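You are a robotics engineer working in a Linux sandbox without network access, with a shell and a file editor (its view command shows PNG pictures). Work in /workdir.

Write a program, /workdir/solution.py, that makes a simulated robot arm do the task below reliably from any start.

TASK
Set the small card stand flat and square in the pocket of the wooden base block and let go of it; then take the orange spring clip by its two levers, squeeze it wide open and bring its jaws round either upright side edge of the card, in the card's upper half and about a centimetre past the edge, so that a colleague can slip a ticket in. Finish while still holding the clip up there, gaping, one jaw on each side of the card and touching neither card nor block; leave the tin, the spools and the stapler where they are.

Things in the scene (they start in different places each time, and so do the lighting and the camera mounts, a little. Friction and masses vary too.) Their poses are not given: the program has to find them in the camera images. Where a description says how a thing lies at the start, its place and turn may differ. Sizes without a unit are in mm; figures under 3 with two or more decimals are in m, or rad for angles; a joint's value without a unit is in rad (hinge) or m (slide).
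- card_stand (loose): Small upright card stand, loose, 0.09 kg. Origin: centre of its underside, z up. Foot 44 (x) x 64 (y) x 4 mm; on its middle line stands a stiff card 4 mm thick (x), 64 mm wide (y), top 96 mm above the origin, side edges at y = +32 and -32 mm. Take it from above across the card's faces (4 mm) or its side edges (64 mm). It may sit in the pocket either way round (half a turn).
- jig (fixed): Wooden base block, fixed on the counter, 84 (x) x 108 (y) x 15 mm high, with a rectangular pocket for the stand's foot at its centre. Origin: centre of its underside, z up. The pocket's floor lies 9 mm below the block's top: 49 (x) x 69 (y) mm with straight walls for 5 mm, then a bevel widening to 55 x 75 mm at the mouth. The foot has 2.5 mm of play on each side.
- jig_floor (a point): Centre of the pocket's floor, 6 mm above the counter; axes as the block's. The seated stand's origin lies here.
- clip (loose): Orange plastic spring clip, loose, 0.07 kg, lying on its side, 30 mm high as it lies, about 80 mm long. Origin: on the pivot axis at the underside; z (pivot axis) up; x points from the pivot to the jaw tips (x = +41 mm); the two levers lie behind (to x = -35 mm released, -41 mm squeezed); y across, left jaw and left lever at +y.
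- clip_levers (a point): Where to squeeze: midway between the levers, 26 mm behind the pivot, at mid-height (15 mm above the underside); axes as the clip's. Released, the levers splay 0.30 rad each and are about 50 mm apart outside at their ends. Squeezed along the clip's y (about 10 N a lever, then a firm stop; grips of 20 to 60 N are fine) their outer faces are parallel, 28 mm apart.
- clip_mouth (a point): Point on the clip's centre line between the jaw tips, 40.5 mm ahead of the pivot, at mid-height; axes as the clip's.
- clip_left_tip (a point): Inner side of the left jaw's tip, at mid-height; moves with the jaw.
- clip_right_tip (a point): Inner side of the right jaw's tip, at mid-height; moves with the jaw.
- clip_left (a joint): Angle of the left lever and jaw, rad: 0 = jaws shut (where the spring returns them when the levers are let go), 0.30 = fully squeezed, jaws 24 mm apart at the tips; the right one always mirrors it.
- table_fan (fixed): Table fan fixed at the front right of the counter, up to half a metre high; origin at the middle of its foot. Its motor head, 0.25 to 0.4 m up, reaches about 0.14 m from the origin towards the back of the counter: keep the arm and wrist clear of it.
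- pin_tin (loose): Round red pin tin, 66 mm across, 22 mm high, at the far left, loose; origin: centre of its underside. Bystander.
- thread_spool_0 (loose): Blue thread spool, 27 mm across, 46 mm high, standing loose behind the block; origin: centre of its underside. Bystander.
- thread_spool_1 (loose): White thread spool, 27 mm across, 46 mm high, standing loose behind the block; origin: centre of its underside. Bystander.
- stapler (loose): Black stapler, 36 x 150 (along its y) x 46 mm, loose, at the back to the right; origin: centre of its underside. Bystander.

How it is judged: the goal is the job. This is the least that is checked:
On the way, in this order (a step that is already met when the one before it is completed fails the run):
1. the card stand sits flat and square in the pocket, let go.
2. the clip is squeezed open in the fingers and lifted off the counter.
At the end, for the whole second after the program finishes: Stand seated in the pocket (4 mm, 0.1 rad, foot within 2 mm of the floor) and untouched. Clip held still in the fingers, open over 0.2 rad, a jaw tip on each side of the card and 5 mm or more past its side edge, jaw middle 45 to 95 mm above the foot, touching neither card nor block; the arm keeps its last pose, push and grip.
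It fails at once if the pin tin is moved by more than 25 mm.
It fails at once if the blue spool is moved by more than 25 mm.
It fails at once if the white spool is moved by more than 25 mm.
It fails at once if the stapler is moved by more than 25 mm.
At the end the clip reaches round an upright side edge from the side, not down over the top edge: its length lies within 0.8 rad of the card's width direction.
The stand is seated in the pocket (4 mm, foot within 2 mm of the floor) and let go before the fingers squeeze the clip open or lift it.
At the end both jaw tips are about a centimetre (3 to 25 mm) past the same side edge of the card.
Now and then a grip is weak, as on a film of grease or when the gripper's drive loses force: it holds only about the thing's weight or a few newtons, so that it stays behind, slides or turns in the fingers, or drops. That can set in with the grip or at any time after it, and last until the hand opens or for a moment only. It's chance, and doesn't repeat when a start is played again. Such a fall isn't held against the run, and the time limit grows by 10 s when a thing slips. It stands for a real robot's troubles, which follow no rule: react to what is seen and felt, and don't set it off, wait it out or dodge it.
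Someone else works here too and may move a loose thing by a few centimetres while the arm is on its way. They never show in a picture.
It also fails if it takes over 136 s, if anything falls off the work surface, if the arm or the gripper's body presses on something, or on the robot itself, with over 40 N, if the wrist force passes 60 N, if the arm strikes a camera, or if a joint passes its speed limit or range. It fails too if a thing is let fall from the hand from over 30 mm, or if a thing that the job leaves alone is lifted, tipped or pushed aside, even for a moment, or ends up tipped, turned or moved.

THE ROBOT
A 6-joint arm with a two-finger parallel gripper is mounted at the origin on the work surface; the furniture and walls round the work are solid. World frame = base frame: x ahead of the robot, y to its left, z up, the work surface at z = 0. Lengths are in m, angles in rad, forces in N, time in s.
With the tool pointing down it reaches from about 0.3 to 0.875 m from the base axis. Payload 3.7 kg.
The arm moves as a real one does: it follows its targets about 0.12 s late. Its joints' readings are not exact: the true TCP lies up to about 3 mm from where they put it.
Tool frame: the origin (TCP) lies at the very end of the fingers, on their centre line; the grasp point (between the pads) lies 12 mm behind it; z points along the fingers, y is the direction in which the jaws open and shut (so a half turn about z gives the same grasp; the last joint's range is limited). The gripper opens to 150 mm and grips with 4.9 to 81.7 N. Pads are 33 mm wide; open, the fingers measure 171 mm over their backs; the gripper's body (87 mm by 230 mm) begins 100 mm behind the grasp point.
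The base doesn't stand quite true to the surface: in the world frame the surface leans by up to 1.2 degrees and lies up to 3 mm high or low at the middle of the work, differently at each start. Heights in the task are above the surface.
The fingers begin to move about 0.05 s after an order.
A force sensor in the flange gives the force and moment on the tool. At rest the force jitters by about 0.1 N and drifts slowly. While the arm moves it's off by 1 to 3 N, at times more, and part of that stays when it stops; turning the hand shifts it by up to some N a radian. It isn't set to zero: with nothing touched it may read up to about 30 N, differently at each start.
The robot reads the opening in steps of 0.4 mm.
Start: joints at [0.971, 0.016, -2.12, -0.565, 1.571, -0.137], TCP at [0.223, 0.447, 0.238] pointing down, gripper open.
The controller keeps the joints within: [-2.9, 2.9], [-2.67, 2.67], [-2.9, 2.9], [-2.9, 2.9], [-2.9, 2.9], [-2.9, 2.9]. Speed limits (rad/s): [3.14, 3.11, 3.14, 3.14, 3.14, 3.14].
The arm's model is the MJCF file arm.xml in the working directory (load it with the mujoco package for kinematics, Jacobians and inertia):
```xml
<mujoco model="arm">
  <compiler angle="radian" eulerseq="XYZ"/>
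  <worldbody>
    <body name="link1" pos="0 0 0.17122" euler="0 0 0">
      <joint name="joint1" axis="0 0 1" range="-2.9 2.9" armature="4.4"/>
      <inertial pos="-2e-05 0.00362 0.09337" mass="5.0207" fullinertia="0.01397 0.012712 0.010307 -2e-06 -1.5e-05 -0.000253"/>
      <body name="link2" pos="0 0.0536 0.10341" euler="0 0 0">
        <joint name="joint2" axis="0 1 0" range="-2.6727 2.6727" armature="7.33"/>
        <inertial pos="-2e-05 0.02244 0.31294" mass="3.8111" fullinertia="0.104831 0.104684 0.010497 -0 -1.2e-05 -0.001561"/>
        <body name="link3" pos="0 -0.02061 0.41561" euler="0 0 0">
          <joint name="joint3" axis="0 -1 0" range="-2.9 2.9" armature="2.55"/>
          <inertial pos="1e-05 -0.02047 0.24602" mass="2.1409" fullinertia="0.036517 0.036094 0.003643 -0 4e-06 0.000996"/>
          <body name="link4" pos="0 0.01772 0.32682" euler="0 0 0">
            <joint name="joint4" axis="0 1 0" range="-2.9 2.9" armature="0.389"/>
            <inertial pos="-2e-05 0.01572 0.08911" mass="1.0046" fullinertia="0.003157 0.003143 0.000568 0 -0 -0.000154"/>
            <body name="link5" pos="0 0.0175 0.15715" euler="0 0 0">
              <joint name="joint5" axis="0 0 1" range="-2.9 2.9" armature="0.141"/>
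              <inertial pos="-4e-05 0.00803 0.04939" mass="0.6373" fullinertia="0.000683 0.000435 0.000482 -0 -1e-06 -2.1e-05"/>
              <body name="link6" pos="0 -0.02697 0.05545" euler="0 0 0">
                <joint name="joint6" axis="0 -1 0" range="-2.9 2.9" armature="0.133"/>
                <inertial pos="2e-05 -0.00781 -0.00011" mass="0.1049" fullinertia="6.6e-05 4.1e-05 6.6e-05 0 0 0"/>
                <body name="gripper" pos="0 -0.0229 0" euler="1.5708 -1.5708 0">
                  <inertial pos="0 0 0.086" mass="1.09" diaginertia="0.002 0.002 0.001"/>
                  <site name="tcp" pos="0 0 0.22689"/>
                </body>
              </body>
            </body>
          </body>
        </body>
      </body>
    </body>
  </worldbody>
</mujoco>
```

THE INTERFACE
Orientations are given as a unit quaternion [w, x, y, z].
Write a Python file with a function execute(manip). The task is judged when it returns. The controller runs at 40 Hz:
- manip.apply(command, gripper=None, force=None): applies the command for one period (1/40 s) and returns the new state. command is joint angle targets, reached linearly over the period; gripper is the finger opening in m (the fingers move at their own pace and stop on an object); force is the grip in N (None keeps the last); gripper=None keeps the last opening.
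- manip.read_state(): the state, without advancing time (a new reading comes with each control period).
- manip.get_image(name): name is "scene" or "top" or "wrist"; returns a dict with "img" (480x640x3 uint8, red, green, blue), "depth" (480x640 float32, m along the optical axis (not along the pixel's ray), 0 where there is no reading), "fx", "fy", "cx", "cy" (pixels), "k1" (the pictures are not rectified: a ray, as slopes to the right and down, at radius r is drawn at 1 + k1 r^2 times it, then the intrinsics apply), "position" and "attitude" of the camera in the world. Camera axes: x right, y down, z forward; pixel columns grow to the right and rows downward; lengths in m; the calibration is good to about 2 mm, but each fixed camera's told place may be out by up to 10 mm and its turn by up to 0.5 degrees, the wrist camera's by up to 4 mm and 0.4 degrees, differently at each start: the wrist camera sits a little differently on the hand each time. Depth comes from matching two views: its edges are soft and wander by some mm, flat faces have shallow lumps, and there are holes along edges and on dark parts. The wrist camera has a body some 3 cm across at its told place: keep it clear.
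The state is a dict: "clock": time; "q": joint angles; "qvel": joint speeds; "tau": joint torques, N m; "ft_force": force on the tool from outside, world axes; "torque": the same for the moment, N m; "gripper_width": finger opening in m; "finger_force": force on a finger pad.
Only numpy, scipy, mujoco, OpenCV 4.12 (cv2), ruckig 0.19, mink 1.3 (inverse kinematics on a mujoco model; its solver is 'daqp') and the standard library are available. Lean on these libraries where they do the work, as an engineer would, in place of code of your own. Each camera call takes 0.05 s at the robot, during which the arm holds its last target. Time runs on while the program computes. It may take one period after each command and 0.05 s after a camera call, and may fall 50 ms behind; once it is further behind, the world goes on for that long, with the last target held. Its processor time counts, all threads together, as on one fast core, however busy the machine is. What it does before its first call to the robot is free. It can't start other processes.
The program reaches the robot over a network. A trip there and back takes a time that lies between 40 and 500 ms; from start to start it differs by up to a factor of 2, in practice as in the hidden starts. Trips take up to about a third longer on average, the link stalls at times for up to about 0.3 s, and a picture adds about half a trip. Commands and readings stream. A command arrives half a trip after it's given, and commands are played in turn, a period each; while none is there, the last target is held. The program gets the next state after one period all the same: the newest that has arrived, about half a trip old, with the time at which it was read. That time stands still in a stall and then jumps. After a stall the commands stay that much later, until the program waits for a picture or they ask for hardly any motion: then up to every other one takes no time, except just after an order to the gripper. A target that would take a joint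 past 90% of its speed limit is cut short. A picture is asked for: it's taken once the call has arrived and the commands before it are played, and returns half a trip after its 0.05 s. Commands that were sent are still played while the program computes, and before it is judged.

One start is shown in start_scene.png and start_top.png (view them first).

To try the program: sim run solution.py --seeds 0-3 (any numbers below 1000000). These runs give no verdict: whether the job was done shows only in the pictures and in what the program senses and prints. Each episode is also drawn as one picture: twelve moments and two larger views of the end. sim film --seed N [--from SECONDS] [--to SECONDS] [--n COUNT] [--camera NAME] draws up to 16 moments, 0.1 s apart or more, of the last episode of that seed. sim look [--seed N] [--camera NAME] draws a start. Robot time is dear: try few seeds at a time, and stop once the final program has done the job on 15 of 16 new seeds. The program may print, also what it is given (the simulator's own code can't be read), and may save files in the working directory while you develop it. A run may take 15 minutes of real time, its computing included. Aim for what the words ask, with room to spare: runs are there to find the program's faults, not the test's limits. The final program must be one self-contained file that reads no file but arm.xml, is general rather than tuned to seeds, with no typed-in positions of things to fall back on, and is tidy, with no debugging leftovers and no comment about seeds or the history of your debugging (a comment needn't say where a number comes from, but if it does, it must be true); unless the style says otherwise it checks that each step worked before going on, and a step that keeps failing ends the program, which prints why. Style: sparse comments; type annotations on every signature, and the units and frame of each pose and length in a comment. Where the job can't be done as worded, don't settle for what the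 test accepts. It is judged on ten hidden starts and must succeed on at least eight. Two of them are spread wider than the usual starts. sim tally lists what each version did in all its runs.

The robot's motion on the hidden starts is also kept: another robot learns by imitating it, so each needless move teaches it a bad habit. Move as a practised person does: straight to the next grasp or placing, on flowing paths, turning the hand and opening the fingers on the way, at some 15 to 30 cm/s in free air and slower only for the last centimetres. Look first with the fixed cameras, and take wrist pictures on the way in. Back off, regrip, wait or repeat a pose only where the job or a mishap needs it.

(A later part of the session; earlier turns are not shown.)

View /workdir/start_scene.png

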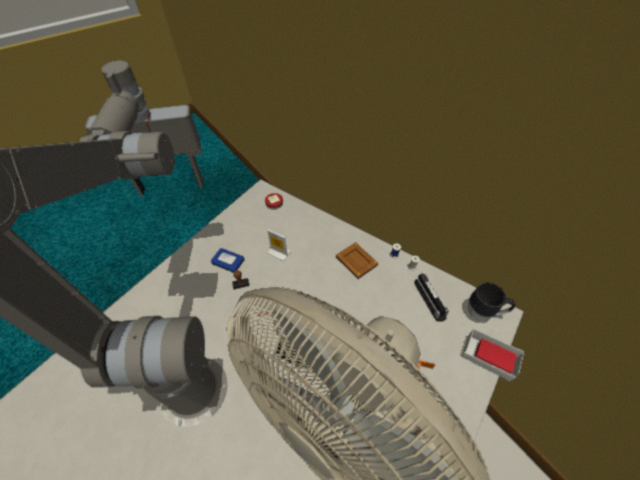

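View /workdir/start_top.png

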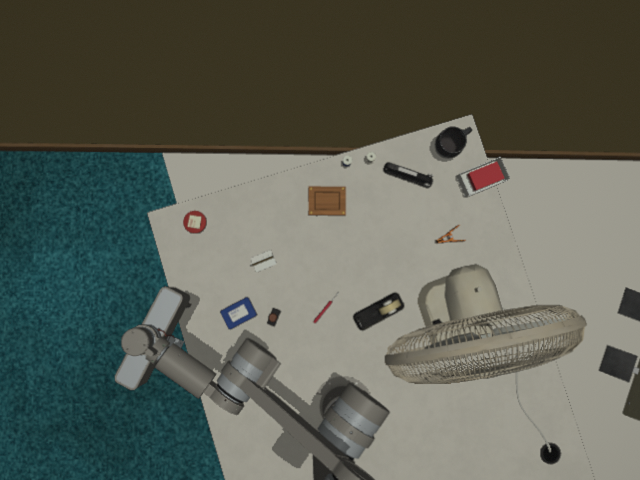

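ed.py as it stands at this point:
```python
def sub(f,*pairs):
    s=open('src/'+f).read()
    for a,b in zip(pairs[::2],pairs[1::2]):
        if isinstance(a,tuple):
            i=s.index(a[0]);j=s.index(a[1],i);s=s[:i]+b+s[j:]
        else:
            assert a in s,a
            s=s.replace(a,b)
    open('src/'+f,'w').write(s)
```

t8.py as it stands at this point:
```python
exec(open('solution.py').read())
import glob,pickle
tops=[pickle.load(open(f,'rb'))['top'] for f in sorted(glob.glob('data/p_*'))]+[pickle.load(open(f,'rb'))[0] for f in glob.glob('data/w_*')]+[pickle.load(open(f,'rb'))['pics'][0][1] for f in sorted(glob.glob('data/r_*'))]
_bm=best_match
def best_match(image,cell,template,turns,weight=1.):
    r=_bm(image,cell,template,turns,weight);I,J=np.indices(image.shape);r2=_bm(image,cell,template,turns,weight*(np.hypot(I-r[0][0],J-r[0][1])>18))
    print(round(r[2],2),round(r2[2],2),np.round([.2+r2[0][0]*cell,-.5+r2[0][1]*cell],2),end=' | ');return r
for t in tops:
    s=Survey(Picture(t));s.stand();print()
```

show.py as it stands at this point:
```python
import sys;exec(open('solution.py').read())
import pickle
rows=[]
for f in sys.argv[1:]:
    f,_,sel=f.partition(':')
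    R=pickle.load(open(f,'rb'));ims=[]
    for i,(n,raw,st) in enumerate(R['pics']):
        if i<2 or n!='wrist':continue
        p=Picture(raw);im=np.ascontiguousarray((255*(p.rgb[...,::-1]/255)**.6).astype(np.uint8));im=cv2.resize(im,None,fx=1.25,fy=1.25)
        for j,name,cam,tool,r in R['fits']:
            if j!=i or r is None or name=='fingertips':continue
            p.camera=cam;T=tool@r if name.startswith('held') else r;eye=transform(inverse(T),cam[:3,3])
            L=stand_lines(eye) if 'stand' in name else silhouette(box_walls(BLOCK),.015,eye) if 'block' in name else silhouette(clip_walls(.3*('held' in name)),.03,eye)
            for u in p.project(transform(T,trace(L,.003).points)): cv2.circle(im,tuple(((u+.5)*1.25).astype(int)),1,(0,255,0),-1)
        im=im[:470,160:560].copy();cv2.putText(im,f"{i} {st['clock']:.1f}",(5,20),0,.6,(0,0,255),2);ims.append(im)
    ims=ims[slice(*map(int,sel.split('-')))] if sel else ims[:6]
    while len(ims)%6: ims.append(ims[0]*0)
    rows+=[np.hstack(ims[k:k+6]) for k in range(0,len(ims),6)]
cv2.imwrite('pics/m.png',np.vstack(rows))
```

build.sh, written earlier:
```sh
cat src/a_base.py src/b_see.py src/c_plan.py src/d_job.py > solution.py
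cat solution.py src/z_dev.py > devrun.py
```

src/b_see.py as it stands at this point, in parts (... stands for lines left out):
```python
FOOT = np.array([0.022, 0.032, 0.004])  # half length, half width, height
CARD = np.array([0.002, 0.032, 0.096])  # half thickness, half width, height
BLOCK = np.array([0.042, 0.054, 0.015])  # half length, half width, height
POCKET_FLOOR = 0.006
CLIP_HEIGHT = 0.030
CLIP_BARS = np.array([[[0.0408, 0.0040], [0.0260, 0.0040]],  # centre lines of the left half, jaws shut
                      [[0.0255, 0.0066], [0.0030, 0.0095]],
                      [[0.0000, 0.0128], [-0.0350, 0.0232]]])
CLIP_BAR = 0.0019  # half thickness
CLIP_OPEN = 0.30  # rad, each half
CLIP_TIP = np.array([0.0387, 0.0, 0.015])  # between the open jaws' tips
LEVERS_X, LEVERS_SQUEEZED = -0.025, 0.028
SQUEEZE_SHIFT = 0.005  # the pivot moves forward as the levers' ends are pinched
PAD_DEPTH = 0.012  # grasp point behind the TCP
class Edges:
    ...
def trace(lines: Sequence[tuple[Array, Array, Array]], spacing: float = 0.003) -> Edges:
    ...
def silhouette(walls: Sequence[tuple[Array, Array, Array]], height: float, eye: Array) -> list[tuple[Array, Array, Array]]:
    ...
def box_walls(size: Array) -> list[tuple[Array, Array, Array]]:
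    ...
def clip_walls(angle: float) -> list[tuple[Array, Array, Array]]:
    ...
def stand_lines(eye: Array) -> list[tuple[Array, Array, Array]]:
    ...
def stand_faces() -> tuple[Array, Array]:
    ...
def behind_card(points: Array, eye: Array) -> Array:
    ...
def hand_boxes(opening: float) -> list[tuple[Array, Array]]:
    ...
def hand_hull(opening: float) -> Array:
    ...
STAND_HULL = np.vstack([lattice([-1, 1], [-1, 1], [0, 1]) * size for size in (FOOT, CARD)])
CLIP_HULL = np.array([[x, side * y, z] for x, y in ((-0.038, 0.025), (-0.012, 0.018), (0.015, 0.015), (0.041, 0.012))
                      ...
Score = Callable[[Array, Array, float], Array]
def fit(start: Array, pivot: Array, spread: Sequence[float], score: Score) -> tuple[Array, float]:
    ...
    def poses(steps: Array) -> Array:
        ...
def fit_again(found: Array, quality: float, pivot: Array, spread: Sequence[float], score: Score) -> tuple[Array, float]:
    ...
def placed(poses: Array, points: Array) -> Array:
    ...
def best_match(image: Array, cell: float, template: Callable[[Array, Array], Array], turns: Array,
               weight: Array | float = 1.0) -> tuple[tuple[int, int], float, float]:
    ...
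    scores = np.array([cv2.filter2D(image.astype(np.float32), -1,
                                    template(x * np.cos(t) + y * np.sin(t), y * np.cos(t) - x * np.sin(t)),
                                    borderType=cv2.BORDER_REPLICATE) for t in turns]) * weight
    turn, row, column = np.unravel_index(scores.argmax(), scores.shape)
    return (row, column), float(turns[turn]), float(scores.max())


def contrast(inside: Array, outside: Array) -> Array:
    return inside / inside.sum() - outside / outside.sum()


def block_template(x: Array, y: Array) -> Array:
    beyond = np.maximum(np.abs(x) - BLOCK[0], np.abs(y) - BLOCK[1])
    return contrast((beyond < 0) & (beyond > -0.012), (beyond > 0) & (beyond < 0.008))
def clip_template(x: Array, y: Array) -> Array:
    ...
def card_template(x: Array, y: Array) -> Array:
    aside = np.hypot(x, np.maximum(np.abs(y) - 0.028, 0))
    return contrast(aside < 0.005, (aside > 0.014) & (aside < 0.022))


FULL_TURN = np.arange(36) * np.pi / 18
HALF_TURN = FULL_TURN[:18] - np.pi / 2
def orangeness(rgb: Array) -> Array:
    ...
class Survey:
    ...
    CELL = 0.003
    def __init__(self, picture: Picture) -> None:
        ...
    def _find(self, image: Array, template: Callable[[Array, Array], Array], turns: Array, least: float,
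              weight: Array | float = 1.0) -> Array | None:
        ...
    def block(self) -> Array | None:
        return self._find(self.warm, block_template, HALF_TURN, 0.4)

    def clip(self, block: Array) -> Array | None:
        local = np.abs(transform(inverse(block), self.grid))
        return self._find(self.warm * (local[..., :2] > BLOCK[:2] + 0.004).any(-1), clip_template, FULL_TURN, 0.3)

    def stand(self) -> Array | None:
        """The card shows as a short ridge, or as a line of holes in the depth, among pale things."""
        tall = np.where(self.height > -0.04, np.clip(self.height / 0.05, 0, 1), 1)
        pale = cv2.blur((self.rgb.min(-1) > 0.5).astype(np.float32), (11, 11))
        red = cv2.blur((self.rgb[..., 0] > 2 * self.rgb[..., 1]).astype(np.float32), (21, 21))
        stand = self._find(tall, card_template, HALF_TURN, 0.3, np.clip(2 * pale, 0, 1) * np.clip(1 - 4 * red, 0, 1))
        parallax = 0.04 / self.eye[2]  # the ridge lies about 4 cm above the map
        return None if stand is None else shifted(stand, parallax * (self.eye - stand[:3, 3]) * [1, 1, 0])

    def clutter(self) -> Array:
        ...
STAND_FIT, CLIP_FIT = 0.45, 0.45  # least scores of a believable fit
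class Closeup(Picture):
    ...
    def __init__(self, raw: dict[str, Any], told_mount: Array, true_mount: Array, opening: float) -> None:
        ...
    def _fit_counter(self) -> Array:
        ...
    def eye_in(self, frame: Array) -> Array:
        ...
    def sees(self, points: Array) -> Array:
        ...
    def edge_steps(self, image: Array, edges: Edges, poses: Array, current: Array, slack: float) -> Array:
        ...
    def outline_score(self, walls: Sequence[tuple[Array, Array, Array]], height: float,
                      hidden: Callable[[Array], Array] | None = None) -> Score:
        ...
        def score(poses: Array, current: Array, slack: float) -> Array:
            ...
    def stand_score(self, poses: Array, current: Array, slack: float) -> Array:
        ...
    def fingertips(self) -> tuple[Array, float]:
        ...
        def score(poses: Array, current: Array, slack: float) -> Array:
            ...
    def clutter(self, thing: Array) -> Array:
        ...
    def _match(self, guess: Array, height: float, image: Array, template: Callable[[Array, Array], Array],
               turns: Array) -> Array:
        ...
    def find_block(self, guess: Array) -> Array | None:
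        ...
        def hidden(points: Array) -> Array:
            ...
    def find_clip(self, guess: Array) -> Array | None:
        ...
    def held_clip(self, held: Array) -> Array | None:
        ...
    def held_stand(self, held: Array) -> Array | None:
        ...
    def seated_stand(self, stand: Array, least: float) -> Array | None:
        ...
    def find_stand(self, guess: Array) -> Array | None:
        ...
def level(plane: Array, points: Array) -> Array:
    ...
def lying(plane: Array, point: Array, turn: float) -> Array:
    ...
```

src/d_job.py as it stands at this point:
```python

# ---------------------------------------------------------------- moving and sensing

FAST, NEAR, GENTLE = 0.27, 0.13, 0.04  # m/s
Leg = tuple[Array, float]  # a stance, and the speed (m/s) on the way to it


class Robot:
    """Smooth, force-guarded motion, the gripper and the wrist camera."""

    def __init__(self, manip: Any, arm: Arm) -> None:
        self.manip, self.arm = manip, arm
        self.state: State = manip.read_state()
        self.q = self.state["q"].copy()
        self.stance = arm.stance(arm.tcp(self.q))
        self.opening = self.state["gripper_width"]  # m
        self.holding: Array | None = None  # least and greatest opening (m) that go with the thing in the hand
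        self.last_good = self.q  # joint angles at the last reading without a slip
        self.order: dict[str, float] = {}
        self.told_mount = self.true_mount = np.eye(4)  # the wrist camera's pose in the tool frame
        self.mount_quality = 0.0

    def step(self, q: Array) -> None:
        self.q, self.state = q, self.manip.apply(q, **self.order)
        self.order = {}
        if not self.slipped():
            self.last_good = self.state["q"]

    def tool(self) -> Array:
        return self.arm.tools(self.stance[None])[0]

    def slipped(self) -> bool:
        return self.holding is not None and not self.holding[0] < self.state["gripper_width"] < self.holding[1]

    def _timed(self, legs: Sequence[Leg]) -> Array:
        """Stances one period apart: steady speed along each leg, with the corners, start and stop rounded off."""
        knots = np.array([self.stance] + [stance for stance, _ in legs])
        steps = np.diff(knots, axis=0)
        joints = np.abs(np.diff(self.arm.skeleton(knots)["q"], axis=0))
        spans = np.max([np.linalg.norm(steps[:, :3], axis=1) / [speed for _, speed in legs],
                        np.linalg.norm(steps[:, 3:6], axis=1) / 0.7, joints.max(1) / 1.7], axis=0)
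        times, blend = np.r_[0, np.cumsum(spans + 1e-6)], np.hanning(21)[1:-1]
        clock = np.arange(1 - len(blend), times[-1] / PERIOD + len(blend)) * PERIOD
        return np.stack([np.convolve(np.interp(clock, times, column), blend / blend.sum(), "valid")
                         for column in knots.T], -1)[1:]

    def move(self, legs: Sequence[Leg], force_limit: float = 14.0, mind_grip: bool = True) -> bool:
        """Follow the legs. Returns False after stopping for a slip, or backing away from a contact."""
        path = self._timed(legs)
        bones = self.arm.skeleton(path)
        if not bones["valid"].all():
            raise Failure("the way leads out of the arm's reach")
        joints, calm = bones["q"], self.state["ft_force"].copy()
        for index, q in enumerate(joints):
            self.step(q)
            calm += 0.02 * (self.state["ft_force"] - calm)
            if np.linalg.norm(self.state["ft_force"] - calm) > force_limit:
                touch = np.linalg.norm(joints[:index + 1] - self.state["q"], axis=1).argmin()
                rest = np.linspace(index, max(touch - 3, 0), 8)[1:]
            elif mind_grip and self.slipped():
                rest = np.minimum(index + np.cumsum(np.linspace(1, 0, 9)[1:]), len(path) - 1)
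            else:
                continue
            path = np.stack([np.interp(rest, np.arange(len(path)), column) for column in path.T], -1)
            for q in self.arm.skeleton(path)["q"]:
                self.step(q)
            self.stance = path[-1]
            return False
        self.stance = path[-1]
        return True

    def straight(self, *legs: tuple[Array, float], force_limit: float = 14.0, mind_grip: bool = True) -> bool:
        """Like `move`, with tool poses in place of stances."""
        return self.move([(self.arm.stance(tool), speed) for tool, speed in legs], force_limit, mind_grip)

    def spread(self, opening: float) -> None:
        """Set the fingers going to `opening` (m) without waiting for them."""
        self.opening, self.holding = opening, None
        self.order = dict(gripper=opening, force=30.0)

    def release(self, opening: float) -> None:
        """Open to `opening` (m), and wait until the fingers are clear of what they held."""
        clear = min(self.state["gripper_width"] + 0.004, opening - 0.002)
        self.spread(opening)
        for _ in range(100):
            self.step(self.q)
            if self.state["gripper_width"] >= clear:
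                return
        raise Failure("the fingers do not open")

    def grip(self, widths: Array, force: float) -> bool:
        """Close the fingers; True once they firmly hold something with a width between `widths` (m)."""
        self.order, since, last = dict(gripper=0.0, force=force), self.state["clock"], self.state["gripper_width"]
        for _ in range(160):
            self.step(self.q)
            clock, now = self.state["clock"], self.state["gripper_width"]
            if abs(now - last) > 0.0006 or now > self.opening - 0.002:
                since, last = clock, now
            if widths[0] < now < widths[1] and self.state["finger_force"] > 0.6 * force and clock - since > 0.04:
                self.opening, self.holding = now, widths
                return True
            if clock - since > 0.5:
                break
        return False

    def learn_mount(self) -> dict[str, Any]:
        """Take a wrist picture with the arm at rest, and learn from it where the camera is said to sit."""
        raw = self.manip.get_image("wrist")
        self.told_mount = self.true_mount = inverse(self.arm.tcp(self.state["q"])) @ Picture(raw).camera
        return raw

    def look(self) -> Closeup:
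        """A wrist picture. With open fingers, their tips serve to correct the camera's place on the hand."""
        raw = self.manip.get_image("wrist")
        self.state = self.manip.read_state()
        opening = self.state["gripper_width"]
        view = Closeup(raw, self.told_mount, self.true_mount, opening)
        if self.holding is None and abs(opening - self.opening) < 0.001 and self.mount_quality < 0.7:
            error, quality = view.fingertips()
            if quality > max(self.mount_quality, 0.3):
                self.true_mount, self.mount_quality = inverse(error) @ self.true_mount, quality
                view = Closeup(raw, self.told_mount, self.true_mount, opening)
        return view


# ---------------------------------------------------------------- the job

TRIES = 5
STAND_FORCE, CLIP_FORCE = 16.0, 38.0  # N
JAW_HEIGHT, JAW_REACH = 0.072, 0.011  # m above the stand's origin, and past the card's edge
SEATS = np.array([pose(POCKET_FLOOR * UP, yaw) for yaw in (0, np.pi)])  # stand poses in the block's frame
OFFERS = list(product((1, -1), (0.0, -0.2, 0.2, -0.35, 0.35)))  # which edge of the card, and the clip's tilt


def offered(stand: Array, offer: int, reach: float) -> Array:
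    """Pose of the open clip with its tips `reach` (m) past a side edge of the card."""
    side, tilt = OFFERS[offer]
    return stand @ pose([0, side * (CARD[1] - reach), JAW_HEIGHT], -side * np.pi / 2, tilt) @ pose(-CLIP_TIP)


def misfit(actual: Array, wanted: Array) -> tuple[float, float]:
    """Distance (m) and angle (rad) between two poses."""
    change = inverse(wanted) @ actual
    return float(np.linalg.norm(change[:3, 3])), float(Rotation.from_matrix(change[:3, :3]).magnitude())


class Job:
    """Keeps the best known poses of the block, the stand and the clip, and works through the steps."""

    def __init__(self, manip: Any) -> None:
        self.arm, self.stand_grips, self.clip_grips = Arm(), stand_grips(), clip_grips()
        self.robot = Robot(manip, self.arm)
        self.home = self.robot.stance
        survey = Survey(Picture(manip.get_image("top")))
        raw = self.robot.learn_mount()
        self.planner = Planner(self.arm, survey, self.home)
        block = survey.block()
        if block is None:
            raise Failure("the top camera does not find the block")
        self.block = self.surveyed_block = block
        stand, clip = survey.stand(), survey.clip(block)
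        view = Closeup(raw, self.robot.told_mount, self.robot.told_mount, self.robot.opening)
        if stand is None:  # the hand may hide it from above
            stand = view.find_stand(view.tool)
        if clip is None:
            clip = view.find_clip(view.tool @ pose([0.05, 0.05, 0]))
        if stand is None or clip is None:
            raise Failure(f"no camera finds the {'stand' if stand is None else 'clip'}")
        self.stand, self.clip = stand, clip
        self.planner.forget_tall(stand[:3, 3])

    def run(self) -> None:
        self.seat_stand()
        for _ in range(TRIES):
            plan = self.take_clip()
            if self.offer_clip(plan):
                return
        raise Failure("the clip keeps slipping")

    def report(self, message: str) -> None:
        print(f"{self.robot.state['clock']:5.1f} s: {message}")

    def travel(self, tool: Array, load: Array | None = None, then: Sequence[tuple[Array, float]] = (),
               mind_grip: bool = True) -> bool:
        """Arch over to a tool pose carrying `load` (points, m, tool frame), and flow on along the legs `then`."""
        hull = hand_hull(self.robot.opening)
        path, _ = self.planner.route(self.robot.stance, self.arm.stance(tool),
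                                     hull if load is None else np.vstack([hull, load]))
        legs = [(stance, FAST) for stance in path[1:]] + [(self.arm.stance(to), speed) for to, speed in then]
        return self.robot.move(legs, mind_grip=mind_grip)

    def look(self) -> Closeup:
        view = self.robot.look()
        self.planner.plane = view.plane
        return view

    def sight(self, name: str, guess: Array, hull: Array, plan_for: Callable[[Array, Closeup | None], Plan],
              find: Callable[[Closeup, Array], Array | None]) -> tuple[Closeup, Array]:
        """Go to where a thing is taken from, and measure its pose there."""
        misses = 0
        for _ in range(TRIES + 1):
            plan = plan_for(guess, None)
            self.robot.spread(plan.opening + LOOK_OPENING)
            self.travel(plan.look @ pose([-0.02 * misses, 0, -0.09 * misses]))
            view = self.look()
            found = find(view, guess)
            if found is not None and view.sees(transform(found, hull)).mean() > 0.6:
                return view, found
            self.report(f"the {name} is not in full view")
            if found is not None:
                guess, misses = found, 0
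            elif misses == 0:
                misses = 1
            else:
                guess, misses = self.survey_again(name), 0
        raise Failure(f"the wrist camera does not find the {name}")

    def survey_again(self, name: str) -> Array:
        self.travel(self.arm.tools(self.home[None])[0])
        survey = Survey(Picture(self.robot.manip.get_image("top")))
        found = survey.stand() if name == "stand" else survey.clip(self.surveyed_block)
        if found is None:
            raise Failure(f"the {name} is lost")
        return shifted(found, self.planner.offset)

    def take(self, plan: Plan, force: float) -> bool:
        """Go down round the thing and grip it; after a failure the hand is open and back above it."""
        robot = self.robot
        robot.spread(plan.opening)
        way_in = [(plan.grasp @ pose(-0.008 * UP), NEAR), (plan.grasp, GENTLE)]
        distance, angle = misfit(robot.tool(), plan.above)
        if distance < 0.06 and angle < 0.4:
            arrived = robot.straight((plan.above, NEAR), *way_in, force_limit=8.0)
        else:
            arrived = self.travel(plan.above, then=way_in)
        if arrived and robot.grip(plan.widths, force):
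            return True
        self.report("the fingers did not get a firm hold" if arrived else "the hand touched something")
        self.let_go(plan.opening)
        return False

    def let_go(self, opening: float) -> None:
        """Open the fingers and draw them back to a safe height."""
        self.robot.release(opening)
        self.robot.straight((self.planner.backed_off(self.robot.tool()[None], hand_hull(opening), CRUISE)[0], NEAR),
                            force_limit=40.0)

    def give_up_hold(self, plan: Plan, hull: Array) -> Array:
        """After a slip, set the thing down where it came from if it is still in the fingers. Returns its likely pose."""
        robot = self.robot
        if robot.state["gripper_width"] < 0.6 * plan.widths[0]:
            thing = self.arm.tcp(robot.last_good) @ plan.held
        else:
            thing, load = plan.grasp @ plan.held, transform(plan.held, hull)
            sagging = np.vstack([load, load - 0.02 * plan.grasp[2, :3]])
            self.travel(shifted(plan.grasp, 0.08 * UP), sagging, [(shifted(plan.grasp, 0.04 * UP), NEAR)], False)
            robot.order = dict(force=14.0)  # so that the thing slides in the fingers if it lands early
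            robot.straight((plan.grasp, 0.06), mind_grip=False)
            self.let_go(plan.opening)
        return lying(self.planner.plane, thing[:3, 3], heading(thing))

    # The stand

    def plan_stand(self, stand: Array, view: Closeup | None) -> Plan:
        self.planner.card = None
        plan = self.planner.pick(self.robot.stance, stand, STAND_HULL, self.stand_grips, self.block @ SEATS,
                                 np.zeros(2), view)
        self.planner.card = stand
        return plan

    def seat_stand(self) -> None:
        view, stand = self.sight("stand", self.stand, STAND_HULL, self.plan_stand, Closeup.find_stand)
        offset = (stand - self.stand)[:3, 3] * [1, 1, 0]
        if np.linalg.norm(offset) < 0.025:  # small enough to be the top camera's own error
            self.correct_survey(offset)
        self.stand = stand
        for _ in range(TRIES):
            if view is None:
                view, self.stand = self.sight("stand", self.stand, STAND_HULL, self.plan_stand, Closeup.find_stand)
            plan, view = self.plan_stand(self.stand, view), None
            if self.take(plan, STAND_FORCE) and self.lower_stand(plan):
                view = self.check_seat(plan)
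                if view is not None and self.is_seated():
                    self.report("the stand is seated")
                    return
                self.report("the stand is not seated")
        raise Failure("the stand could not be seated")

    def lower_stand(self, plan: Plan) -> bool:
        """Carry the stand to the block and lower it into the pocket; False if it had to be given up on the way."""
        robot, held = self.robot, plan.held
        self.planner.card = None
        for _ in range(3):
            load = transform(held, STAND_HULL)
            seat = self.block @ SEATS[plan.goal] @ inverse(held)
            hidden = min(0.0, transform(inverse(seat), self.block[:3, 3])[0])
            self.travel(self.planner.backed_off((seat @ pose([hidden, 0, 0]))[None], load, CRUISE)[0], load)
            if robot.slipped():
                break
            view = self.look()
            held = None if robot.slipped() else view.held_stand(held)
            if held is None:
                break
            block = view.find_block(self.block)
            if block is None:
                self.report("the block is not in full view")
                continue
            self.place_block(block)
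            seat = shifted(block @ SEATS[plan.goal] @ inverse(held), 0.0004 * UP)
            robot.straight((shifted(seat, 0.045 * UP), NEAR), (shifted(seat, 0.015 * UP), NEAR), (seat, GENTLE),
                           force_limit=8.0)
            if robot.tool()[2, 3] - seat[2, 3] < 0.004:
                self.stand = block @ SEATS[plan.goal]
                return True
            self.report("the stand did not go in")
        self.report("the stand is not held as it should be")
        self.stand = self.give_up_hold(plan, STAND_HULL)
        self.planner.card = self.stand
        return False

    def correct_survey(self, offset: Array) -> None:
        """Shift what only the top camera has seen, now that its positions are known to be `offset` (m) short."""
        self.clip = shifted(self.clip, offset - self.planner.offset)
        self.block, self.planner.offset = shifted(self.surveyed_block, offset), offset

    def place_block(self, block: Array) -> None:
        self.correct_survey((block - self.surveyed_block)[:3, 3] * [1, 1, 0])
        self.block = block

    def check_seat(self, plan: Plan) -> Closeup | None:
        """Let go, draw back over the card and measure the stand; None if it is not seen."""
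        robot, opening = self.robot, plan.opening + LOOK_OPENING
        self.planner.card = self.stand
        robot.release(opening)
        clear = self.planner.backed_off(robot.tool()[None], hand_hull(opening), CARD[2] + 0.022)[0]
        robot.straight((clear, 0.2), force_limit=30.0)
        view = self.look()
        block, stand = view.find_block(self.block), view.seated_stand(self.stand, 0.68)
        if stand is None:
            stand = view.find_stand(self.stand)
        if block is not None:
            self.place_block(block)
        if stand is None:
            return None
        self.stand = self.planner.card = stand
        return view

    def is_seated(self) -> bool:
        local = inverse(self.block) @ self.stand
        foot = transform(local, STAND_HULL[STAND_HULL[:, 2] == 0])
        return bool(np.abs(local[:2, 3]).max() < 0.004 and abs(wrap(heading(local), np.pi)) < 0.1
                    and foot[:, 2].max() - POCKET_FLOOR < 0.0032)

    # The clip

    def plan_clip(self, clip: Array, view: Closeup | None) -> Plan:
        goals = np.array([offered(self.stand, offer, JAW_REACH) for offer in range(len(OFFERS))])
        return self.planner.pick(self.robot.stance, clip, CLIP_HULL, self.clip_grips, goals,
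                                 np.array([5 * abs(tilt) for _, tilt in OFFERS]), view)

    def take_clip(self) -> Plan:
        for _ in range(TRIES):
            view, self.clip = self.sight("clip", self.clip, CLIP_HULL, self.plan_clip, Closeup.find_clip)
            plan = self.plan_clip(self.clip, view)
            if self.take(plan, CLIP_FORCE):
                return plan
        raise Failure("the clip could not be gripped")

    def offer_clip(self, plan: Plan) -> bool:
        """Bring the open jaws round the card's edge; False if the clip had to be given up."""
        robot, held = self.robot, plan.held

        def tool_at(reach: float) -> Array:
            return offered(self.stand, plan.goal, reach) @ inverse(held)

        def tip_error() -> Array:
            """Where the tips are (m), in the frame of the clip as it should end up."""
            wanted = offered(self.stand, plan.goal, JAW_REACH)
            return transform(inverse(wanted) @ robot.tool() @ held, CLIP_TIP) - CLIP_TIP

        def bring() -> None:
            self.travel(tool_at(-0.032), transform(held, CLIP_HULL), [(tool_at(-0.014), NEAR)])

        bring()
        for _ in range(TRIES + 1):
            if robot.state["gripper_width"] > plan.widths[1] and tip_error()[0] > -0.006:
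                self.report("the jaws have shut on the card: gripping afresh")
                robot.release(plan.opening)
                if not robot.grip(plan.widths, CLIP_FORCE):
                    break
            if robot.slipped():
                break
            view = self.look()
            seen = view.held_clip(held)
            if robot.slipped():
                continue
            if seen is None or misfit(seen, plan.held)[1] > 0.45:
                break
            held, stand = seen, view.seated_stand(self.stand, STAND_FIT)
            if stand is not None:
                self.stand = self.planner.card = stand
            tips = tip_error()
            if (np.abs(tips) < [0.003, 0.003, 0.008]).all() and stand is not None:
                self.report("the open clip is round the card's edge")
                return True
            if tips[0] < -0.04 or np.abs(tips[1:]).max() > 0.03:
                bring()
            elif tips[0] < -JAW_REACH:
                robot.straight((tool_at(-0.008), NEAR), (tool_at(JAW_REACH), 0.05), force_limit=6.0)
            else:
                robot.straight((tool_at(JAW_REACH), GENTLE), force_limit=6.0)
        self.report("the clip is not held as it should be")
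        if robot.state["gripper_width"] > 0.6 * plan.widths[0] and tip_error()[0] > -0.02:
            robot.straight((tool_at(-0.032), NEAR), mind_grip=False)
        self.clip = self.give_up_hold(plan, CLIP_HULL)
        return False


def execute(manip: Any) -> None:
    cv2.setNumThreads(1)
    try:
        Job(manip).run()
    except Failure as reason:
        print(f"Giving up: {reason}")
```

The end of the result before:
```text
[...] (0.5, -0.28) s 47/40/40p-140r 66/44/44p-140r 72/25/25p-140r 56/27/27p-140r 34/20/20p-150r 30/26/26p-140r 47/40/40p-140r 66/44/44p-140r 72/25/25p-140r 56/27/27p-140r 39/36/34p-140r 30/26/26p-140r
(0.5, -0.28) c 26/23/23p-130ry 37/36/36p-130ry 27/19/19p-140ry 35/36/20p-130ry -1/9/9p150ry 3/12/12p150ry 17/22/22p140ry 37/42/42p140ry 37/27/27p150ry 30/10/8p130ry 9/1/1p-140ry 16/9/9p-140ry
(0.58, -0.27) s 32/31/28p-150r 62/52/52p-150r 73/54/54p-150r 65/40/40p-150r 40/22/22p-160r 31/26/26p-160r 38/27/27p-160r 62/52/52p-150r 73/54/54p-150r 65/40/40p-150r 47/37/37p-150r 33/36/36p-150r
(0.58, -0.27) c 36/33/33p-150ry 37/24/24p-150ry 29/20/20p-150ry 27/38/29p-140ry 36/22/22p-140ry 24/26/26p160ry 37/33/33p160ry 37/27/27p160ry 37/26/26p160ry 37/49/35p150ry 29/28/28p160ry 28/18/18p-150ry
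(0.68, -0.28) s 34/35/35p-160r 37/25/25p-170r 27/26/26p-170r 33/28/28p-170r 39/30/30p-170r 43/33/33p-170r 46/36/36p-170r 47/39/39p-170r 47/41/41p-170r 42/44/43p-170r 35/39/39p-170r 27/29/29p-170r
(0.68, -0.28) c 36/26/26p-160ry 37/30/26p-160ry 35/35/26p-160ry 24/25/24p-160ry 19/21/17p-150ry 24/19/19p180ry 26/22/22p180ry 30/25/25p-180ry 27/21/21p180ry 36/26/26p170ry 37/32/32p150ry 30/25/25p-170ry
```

```bash
cd /workdir; python - <<'E'
from ed import sub
sub('b_see.py',
'''def contrast(inside: Array, outside: Array) -> Array:
    return inside / inside.sum() - outside / outside.sum()''','''def contrast(inside: Array, outside: Array, strictness: float = 1.0) -> Array:
    return inside / inside.sum() - strictness * outside / outside.sum()''',
"(aside > 0.014) & (aside < 0.022))","(aside > 0.014) & (aside < 0.022), 1.8)",
("    def stand(self)","        parallax"),'''    def stand(self, not_at: Array | None = None) -> Array | None:
        """The card shows as a short ridge, or as a line of holes in the depth, among pale things."""
        tall = np.where(self.height > -0.04, np.clip(self.height / 0.05, 0, 1), 1)
        pale = cv2.blur((self.rgb.min(-1) > 0.5).astype(np.float32), (11, 11))
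        red = cv2.blur((self.rgb[..., 0] > 2 * self.rgb[..., 1]).astype(np.float32), (21, 21))
        weight = np.clip(2.5 * pale - 0.5, 0, 1) * np.clip(1 - 4 * red, 0, 1)
        if not_at is not None:  # m, world
            weight *= np.linalg.norm(self.grid[..., :2] - not_at[:2], axis=-1) > 0.05
        stand = self._find(tall, card_template, HALF_TURN, 0.25, weight)
''')
sub('d_job.py',"self.survey_again(name), 0","self.survey_again(name, guess), 0","def survey_again(self, name: str) -> Array:","def survey_again(self, name: str, wrong: Array) -> Array:",
'found = survey.stand() if name == "stand" else','found = survey.stand(wrong[:3, 3] - self.planner.offset) if name == "stand" else')
E
sh build.sh; python t8.py | sort -u
cat > src/z_fault.py <<'E'

_apply=Tap.apply
def apply(s,q,**k):
    if k.get('force')==FAULT[0] and not hasattr(s,'n'): s.n=0
    if hasattr(s,'n'):
        s.n+=1
        if s.n==FAULT[1]: k=dict(FAULT[2]);print('   INJECT',k)
    return _apply(s,q,**k)
Tap.apply=apply
E
mk(){ (cat devrun.py; echo "FAULT=$2"; cat src/z_fault.py) > $1; }
mk f1.py "(38.,55,dict(force=4.9))"; mk f2.py "(38.,58,dict(gripper=.06))"; mk f3.py "(16.,58,dict(gripper=.012))"
sim run f1.py --seeds 3; sim run f2.py --seeds 6;  sim run f3.py --seeds 10
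```

```text
0.42 0.3 [ 0.61 -0.36] | 
0.42 0.35 [0.24 0.19] | 
0.48 0.29 [0.68 0.  ] | 
0.56 0.46 [0.24 0.2 ] | 
0.6 0.25 [0.21 0.28] | 
0.6 0.37 [0.27 0.2 ] | 
0.67 0.32 [0.64 0.04] | 
0.68 0.46 [0.45 0.22] | 
0.7 0.49 [0.25 0.17] | 
0.74 0.41 [ 0.71 -0.17] | 
0.78 0.33 [0.2  0.27] | 
0.79 0.44 [ 0.73 -0.32] | 
0.81 0.27 [0.23 0.21] | 
0.92 0.45 [0.24 0.19] | 
seed 3: ran (38.75 s, 4.53 s of it while the program computed)
  peaks (forces smoothed over 0.04 s; joint_speed as a share of its limit): {'wrist_N': 5.98, 'joint_speed': 0.35}; upsets: ['card_stand was moved 25 mm at 2.6 s']
  printed:
    data/r_1799217563.703.pkl
       pick ([1.571, 0.0, -0.0], np.int64(1), np.float64(0.044), [173.0, 168.0, 114.0]) 
       fingertips [1.4, 0.2, -2.3] [0.87]
       find_stand (([438.0, 329.3, -2.1], [-1.491, 0.004, 0.021]), 'd', [-10.0, 26.9, -2.1]) [0.7]
       pick ([1.571, 0.0, -0.0], np.int64(1), np.float64(0.044), [176.0, 171.0, 114.0]) 
       grip (True, 5.9833, 0.0049, 16.0) 
       held_stand ([-0.2, -1.9, -1.2], [-0.006, 0.008, 0.027]) [0.76]
       find_block (([576.6, 93.6, -0.9], [0.08, -0.024, -0.001]), 'd', [4.6, 11.6, -0.9]) [0.82]
       find_block (([576.3, 93.6, -0.8], [0.082, -0.024, -0.0]), 'd', [-0.3, -0.0, 0.0]) [0.81]
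       seated_stand (([577.1, 92.3, 5.2], [-3.072, 0.03, 0.0]), 'd', [0.7, -1.3, 0.1]) [0.75]
       is_seated ([0.9, -1.3, 6.1], [3.129, 0.006, 0.0]) 
     11.8 s: the stand is seated
       pick ([0.0, 0.0, -0.0], np.int64(5), np.float64(0.066), [51.0, 48.0, 138.0]) 
       find_clip (([559.5, -111.0, -2.2], [-1.62, 0.002, 0.023]), 'd', [-1.8, -0.6, -2.2]) [0.92]
       pick ([-0.0, 0.0, -0.0], np.int64(5), np.float64(0.066), [44.0, 41.0, 138.0]) 
       grip (True, 16.2917, 0.0268, 37.9) 
       INJECT {'force': 4.9}
       STOP 17.4833 0.042713 4.898209311068058 [ 3.  -2.9 -0.8] [ 5.630e-01  7.400e-02  1.200e-01  2.700e-02  1.000e-03 -1.000e+00
      1.563e+00]
     17.5 s: the jaws have shut on the card: gripping afresh
       grip (False, 19.7083, 0.0004, 0.0) 
     19.7 s: the clip is not held as it should be
       pick ([-0.0, 0.0, -0.0], np.int64(5), np.float64(0.066), [99.0, 86.0, 138.0]) 
       find_clip (None, 'd', None) [0.28, 0.28, 0.3, 0.31, 0.31, 0.28, 0.31, 0.3, 0.3, 0.22, 0.25]
     21.1 s: the clip is not in full view
       pick ([-0.0, 0.0, -0.0], np.int64(5), np.float64(0.066), [99.0, 86.0, 138.0]) 
       find_clip (None, 'd', None) [0.29, 0.32, 0.31, 0.31, 0.31, 0.3, 0.31, 0.29, 0.29, 0.25, 0.25]
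     23.6 s: the clip is not in full view
       pick ([-0.1, -0.349, -0.0], np.int64(0), np.float64(0.066), [42.0, 25.0, 56.0]) 
       find_clip (None, 'd', None) [0.13, 0.15, 0.15, 0.15, 0.15, 0.15, 0.15, 0.15, 0.15, 0.15, 0.15]
     30.7 s: the clip is not in full view
       pick ([-0.1, -0.349, -0.0], np.int64(0), np.float64(0.066), [42.0, 26.0, 56.0]) 
       find_clip (None, 'd', None) [0.23, 0.39, 0.39, 0.38, 0.38, 0.34, 0.35, 0.4, 0.4, 0.43, 0.43]
     33.0 s: the clip is not in full view
    Giving up: the clip is lost
seed 3 drawn, picture: /workdir/pics/film_28_3.png
1 run
seed 6: stopped at 21.24 s: the force at the wrist passed 60 N (21.24 s, 1.18 s of it while the program computed)
  peaks (forces smoothed over 0.04 s; joint_speed as a share of its limit): {'wrist_N': 61.83, 'joint_speed': 0.54}
  printed:
    data/r_1799217666.240.pkl
       pick ([-1.571, -0.175, -0.0], np.int64(0), np.float64(0.044), [55.0, 44.0, 75.0]) 
       fingertips [0.7, 1.3, -2.2] [0.84]
       find_stand (([568.7, -151.1, 2.5], [-0.173, 0.012, -0.003]), 'd', [-6.6, 7.7, 2.5]) [0.76]
       pick ([-1.571, -0.175, 0.0], np.int64(0), np.float64(0.044), [60.0, 47.0, 74.0]) 
       grip (True, 6.8583, 0.0049, 16.0) 
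       held_stand ([0.6, 0.8, -0.7], [0.017, -0.008, 0.001]) [0.83]
       find_block (([529.0, 63.6, 4.0], [-0.126, 0.011, -0.002]), 'd', [8.5, -2.1, 4.0]) [0.86]
       find_block (([528.9, 63.1, 3.8], [-0.123, 0.011, -0.002]), 'd', [-0.0, -0.5, -0.2]) [0.85]
       seated_stand (([528.8, 63.4, 9.7], [-0.141, 0.009, -0.002]), 'd', [-0.2, -0.2, -0.3]) [0.81]
       is_seated ([-0.3, 0.3, 5.8], [-0.017, -0.002, 0.001]) 
     12.2 s: the stand is seated
       pick ([0.0, 0.0, -0.0], np.int64(0), np.float64(0.066), [141.0, 156.0, 111.0]) 
       find_clip (([514.1, 277.3, 4.5], [0.431, 0.012, 0.008]), 'd', [0.2, -1.8, 4.5]) [0.88]
       pick ([-0.0, 0.0, -0.0], np.int64(0), np.float64(0.066), [140.0, 156.0, 111.0]) 
       grip (True, 16.7417, 0.0268, 38.0) 
       INJECT {'gripper': 0.06}
       STOP 18.2417 0.058598000000000004 0.0 [-3.4  6.5  0.5] [ 0.536  0.211  0.071 -0.01   0.    -1.     1.497]
     18.2 s: the clip is not held as it should be
seed 6 drawn, picture: /workdir/pics/film_29_6.png
1 run
seed 10: ran (29.55 s, 1.74 s of it while the program computed)
  peaks (forces smoothed over 0.04 s; joint_speed as a share of its limit): {'wrist_N': 6.32, 'joint_speed': 0.54}
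  printed:
    data/r_1799217725.675.pkl
       pick ([-1.571, -0.175, -0.0], np.int64(0), np.float64(0.044), [145.0, 130.0, 48.0]) 
       fingertips [-0.6, -2.5, 1.1] [0.82]
       find_stand (([438.3, 261.8, 1.7], [1.125, -0.002, 0.01]), 'd', [3.9, -14.1, 1.7]) [0.81]
       pick ([-1.571, -0.175, 0.0], np.int64(0), np.float64(0.044), [134.0, 123.0, 50.0]) 
       grip (True, 5.4, 0.0049, 16.0) 
       INJECT {'gripper': 0.012}
       STOP 6.7417 0.012002 0.0 [ 5.7 15.   8.1] [ 0.48   0.066  0.13  -0.053 -0.16  -0.985  1.963]
      6.7 s: the stand is not held as it should be
       pick ([-1.571, -0.175, 0.0], np.int64(0), np.float64(0.044), [134.0, 123.0, 50.0]) 
       find_stand (([458.9, 193.8, 1.0], [0.879, 0.0, 0.011]), 'd', [20.6, -68.0, -0.7]) [0.77]
       pick ([-1.571, -0.175, 0.0], np.int64(0), np.float64(0.044), [119.0, 112.0, 50.0]) 
       grip (True, 13.85, 0.0049, 16.0) 
       held_stand ([0.5, -0.6, -0.7], [-0.0, -0.008, 0.003]) [0.75]
       find_block (([474.7, 43.1, -0.5], [-0.349, 0.01, -0.003]), 'd', [0.8, 5.2, -0.5]) [0.85]
       find_block (([474.6, 43.2, -0.6], [-0.35, 0.01, -0.003]), 'd', [-0.1, 0.1, -0.1]) [0.87]
       seated_stand (([475.2, 42.1, 5.4], [-0.353, 0.003, -0.006]), 'd', [0.4, -1.0, -0.0]) [0.85]
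       is_seated ([0.9, -0.9, 6.0], [-0.003, -0.007, -0.003]) 
     18.8 s: the stand is seated
       pick ([0.0, 0.698, -0.0], np.int64(5), np.float64(0.066), [63.0, 48.0, 88.0]) 
       find_clip (([473.9, -219.3, -0.1], [0.661, 0.007, 0.017]), 'd', [-3.7, -4.5, -0.1]) [0.83]
       pick ([-0.0, 0.524, -0.0], np.int64(5), np.float64(0.066), [32.0, 25.0, 52.0]) 
       grip (True, 24.125, 0.0268, 38.0) 
       held_clip ([0.6, -0.0, -0.6], [-0.007, 0.001, 0.027]) [0.67]
       seated_stand (([473.0, 40.1, 7.8], [-0.346, 0.02, 0.001]), 'd', [-2.2, -1.9, 2.4]) [0.8]
       held_clip ([1.3, 0.2, 0.1], [-0.007, -0.052, 0.013]) [0.61]
       seated_stand (([472.9, 40.6, 7.6], [-0.362, 0.024, 0.001]), 'd', [-0.1, 0.4, -0.2]) [0.73]
     27.9 s: the open clip is round the card's edge
seed 10 drawn, picture: /workdir/pics/film_30_10.png
1 run
```

```bash
cd /workdir; python - <<'E'
from ed import sub
sub('b_see.py',"np.clip(self.height / 0.05, 0, 1), 1)","np.clip((self.height - lumps - 0.008) / 0.022, 0, 1), 1)",
"        tall = np.where(self.height","        lumps = cv2.blur(np.clip(np.nan_to_num(self.height), -0.015, 0.015), (21, 21))\n        tall = np.where(self.height",
"(self.rgb.min(-1) > 0.5).astype(np.float32), (11, 11))","(self.rgb.min(-1) > 0.4).astype(np.float32), (9, 9))","np.clip(2.5 * pale - 0.5, 0, 1)","np.clip(2.5 * pale - 1, 0, 1)")
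E
sh build.sh; python t8.py | sort -u; python show.py data/r_1799217563.703.pkl:2-8
```

View /workdir/pics/film_28_3.png

View /workdir/pics/m.png

```text
0.45 0.43 [ 0.52 -0.29] | 
0.55 0.44 [ 0.27 -0.14] | 
0.74 0.47 [ 0.7  -0.12] | 
0.82 0.55 [0.24 0.2 ] | 
0.84 0.42 [ 0.73 -0.33] | 
0.86 0.36 [ 0.28 -0.14] | 
0.87 0.47 [ 0.68 -0.19] | 
0.88 0.48 [0.68 0.  ] | 
0.88 0.54 [0.45 0.22] | 
0.89 0.44 [ 0.69 -0.01] | 
0.9 0.61 [ 0.71 -0.15] | 
0.91 0.47 [0.25 0.17] | 
0.91 0.53 [0.66 0.03] | 
0.95 0.45 [ 0.51 -0.18] |
```

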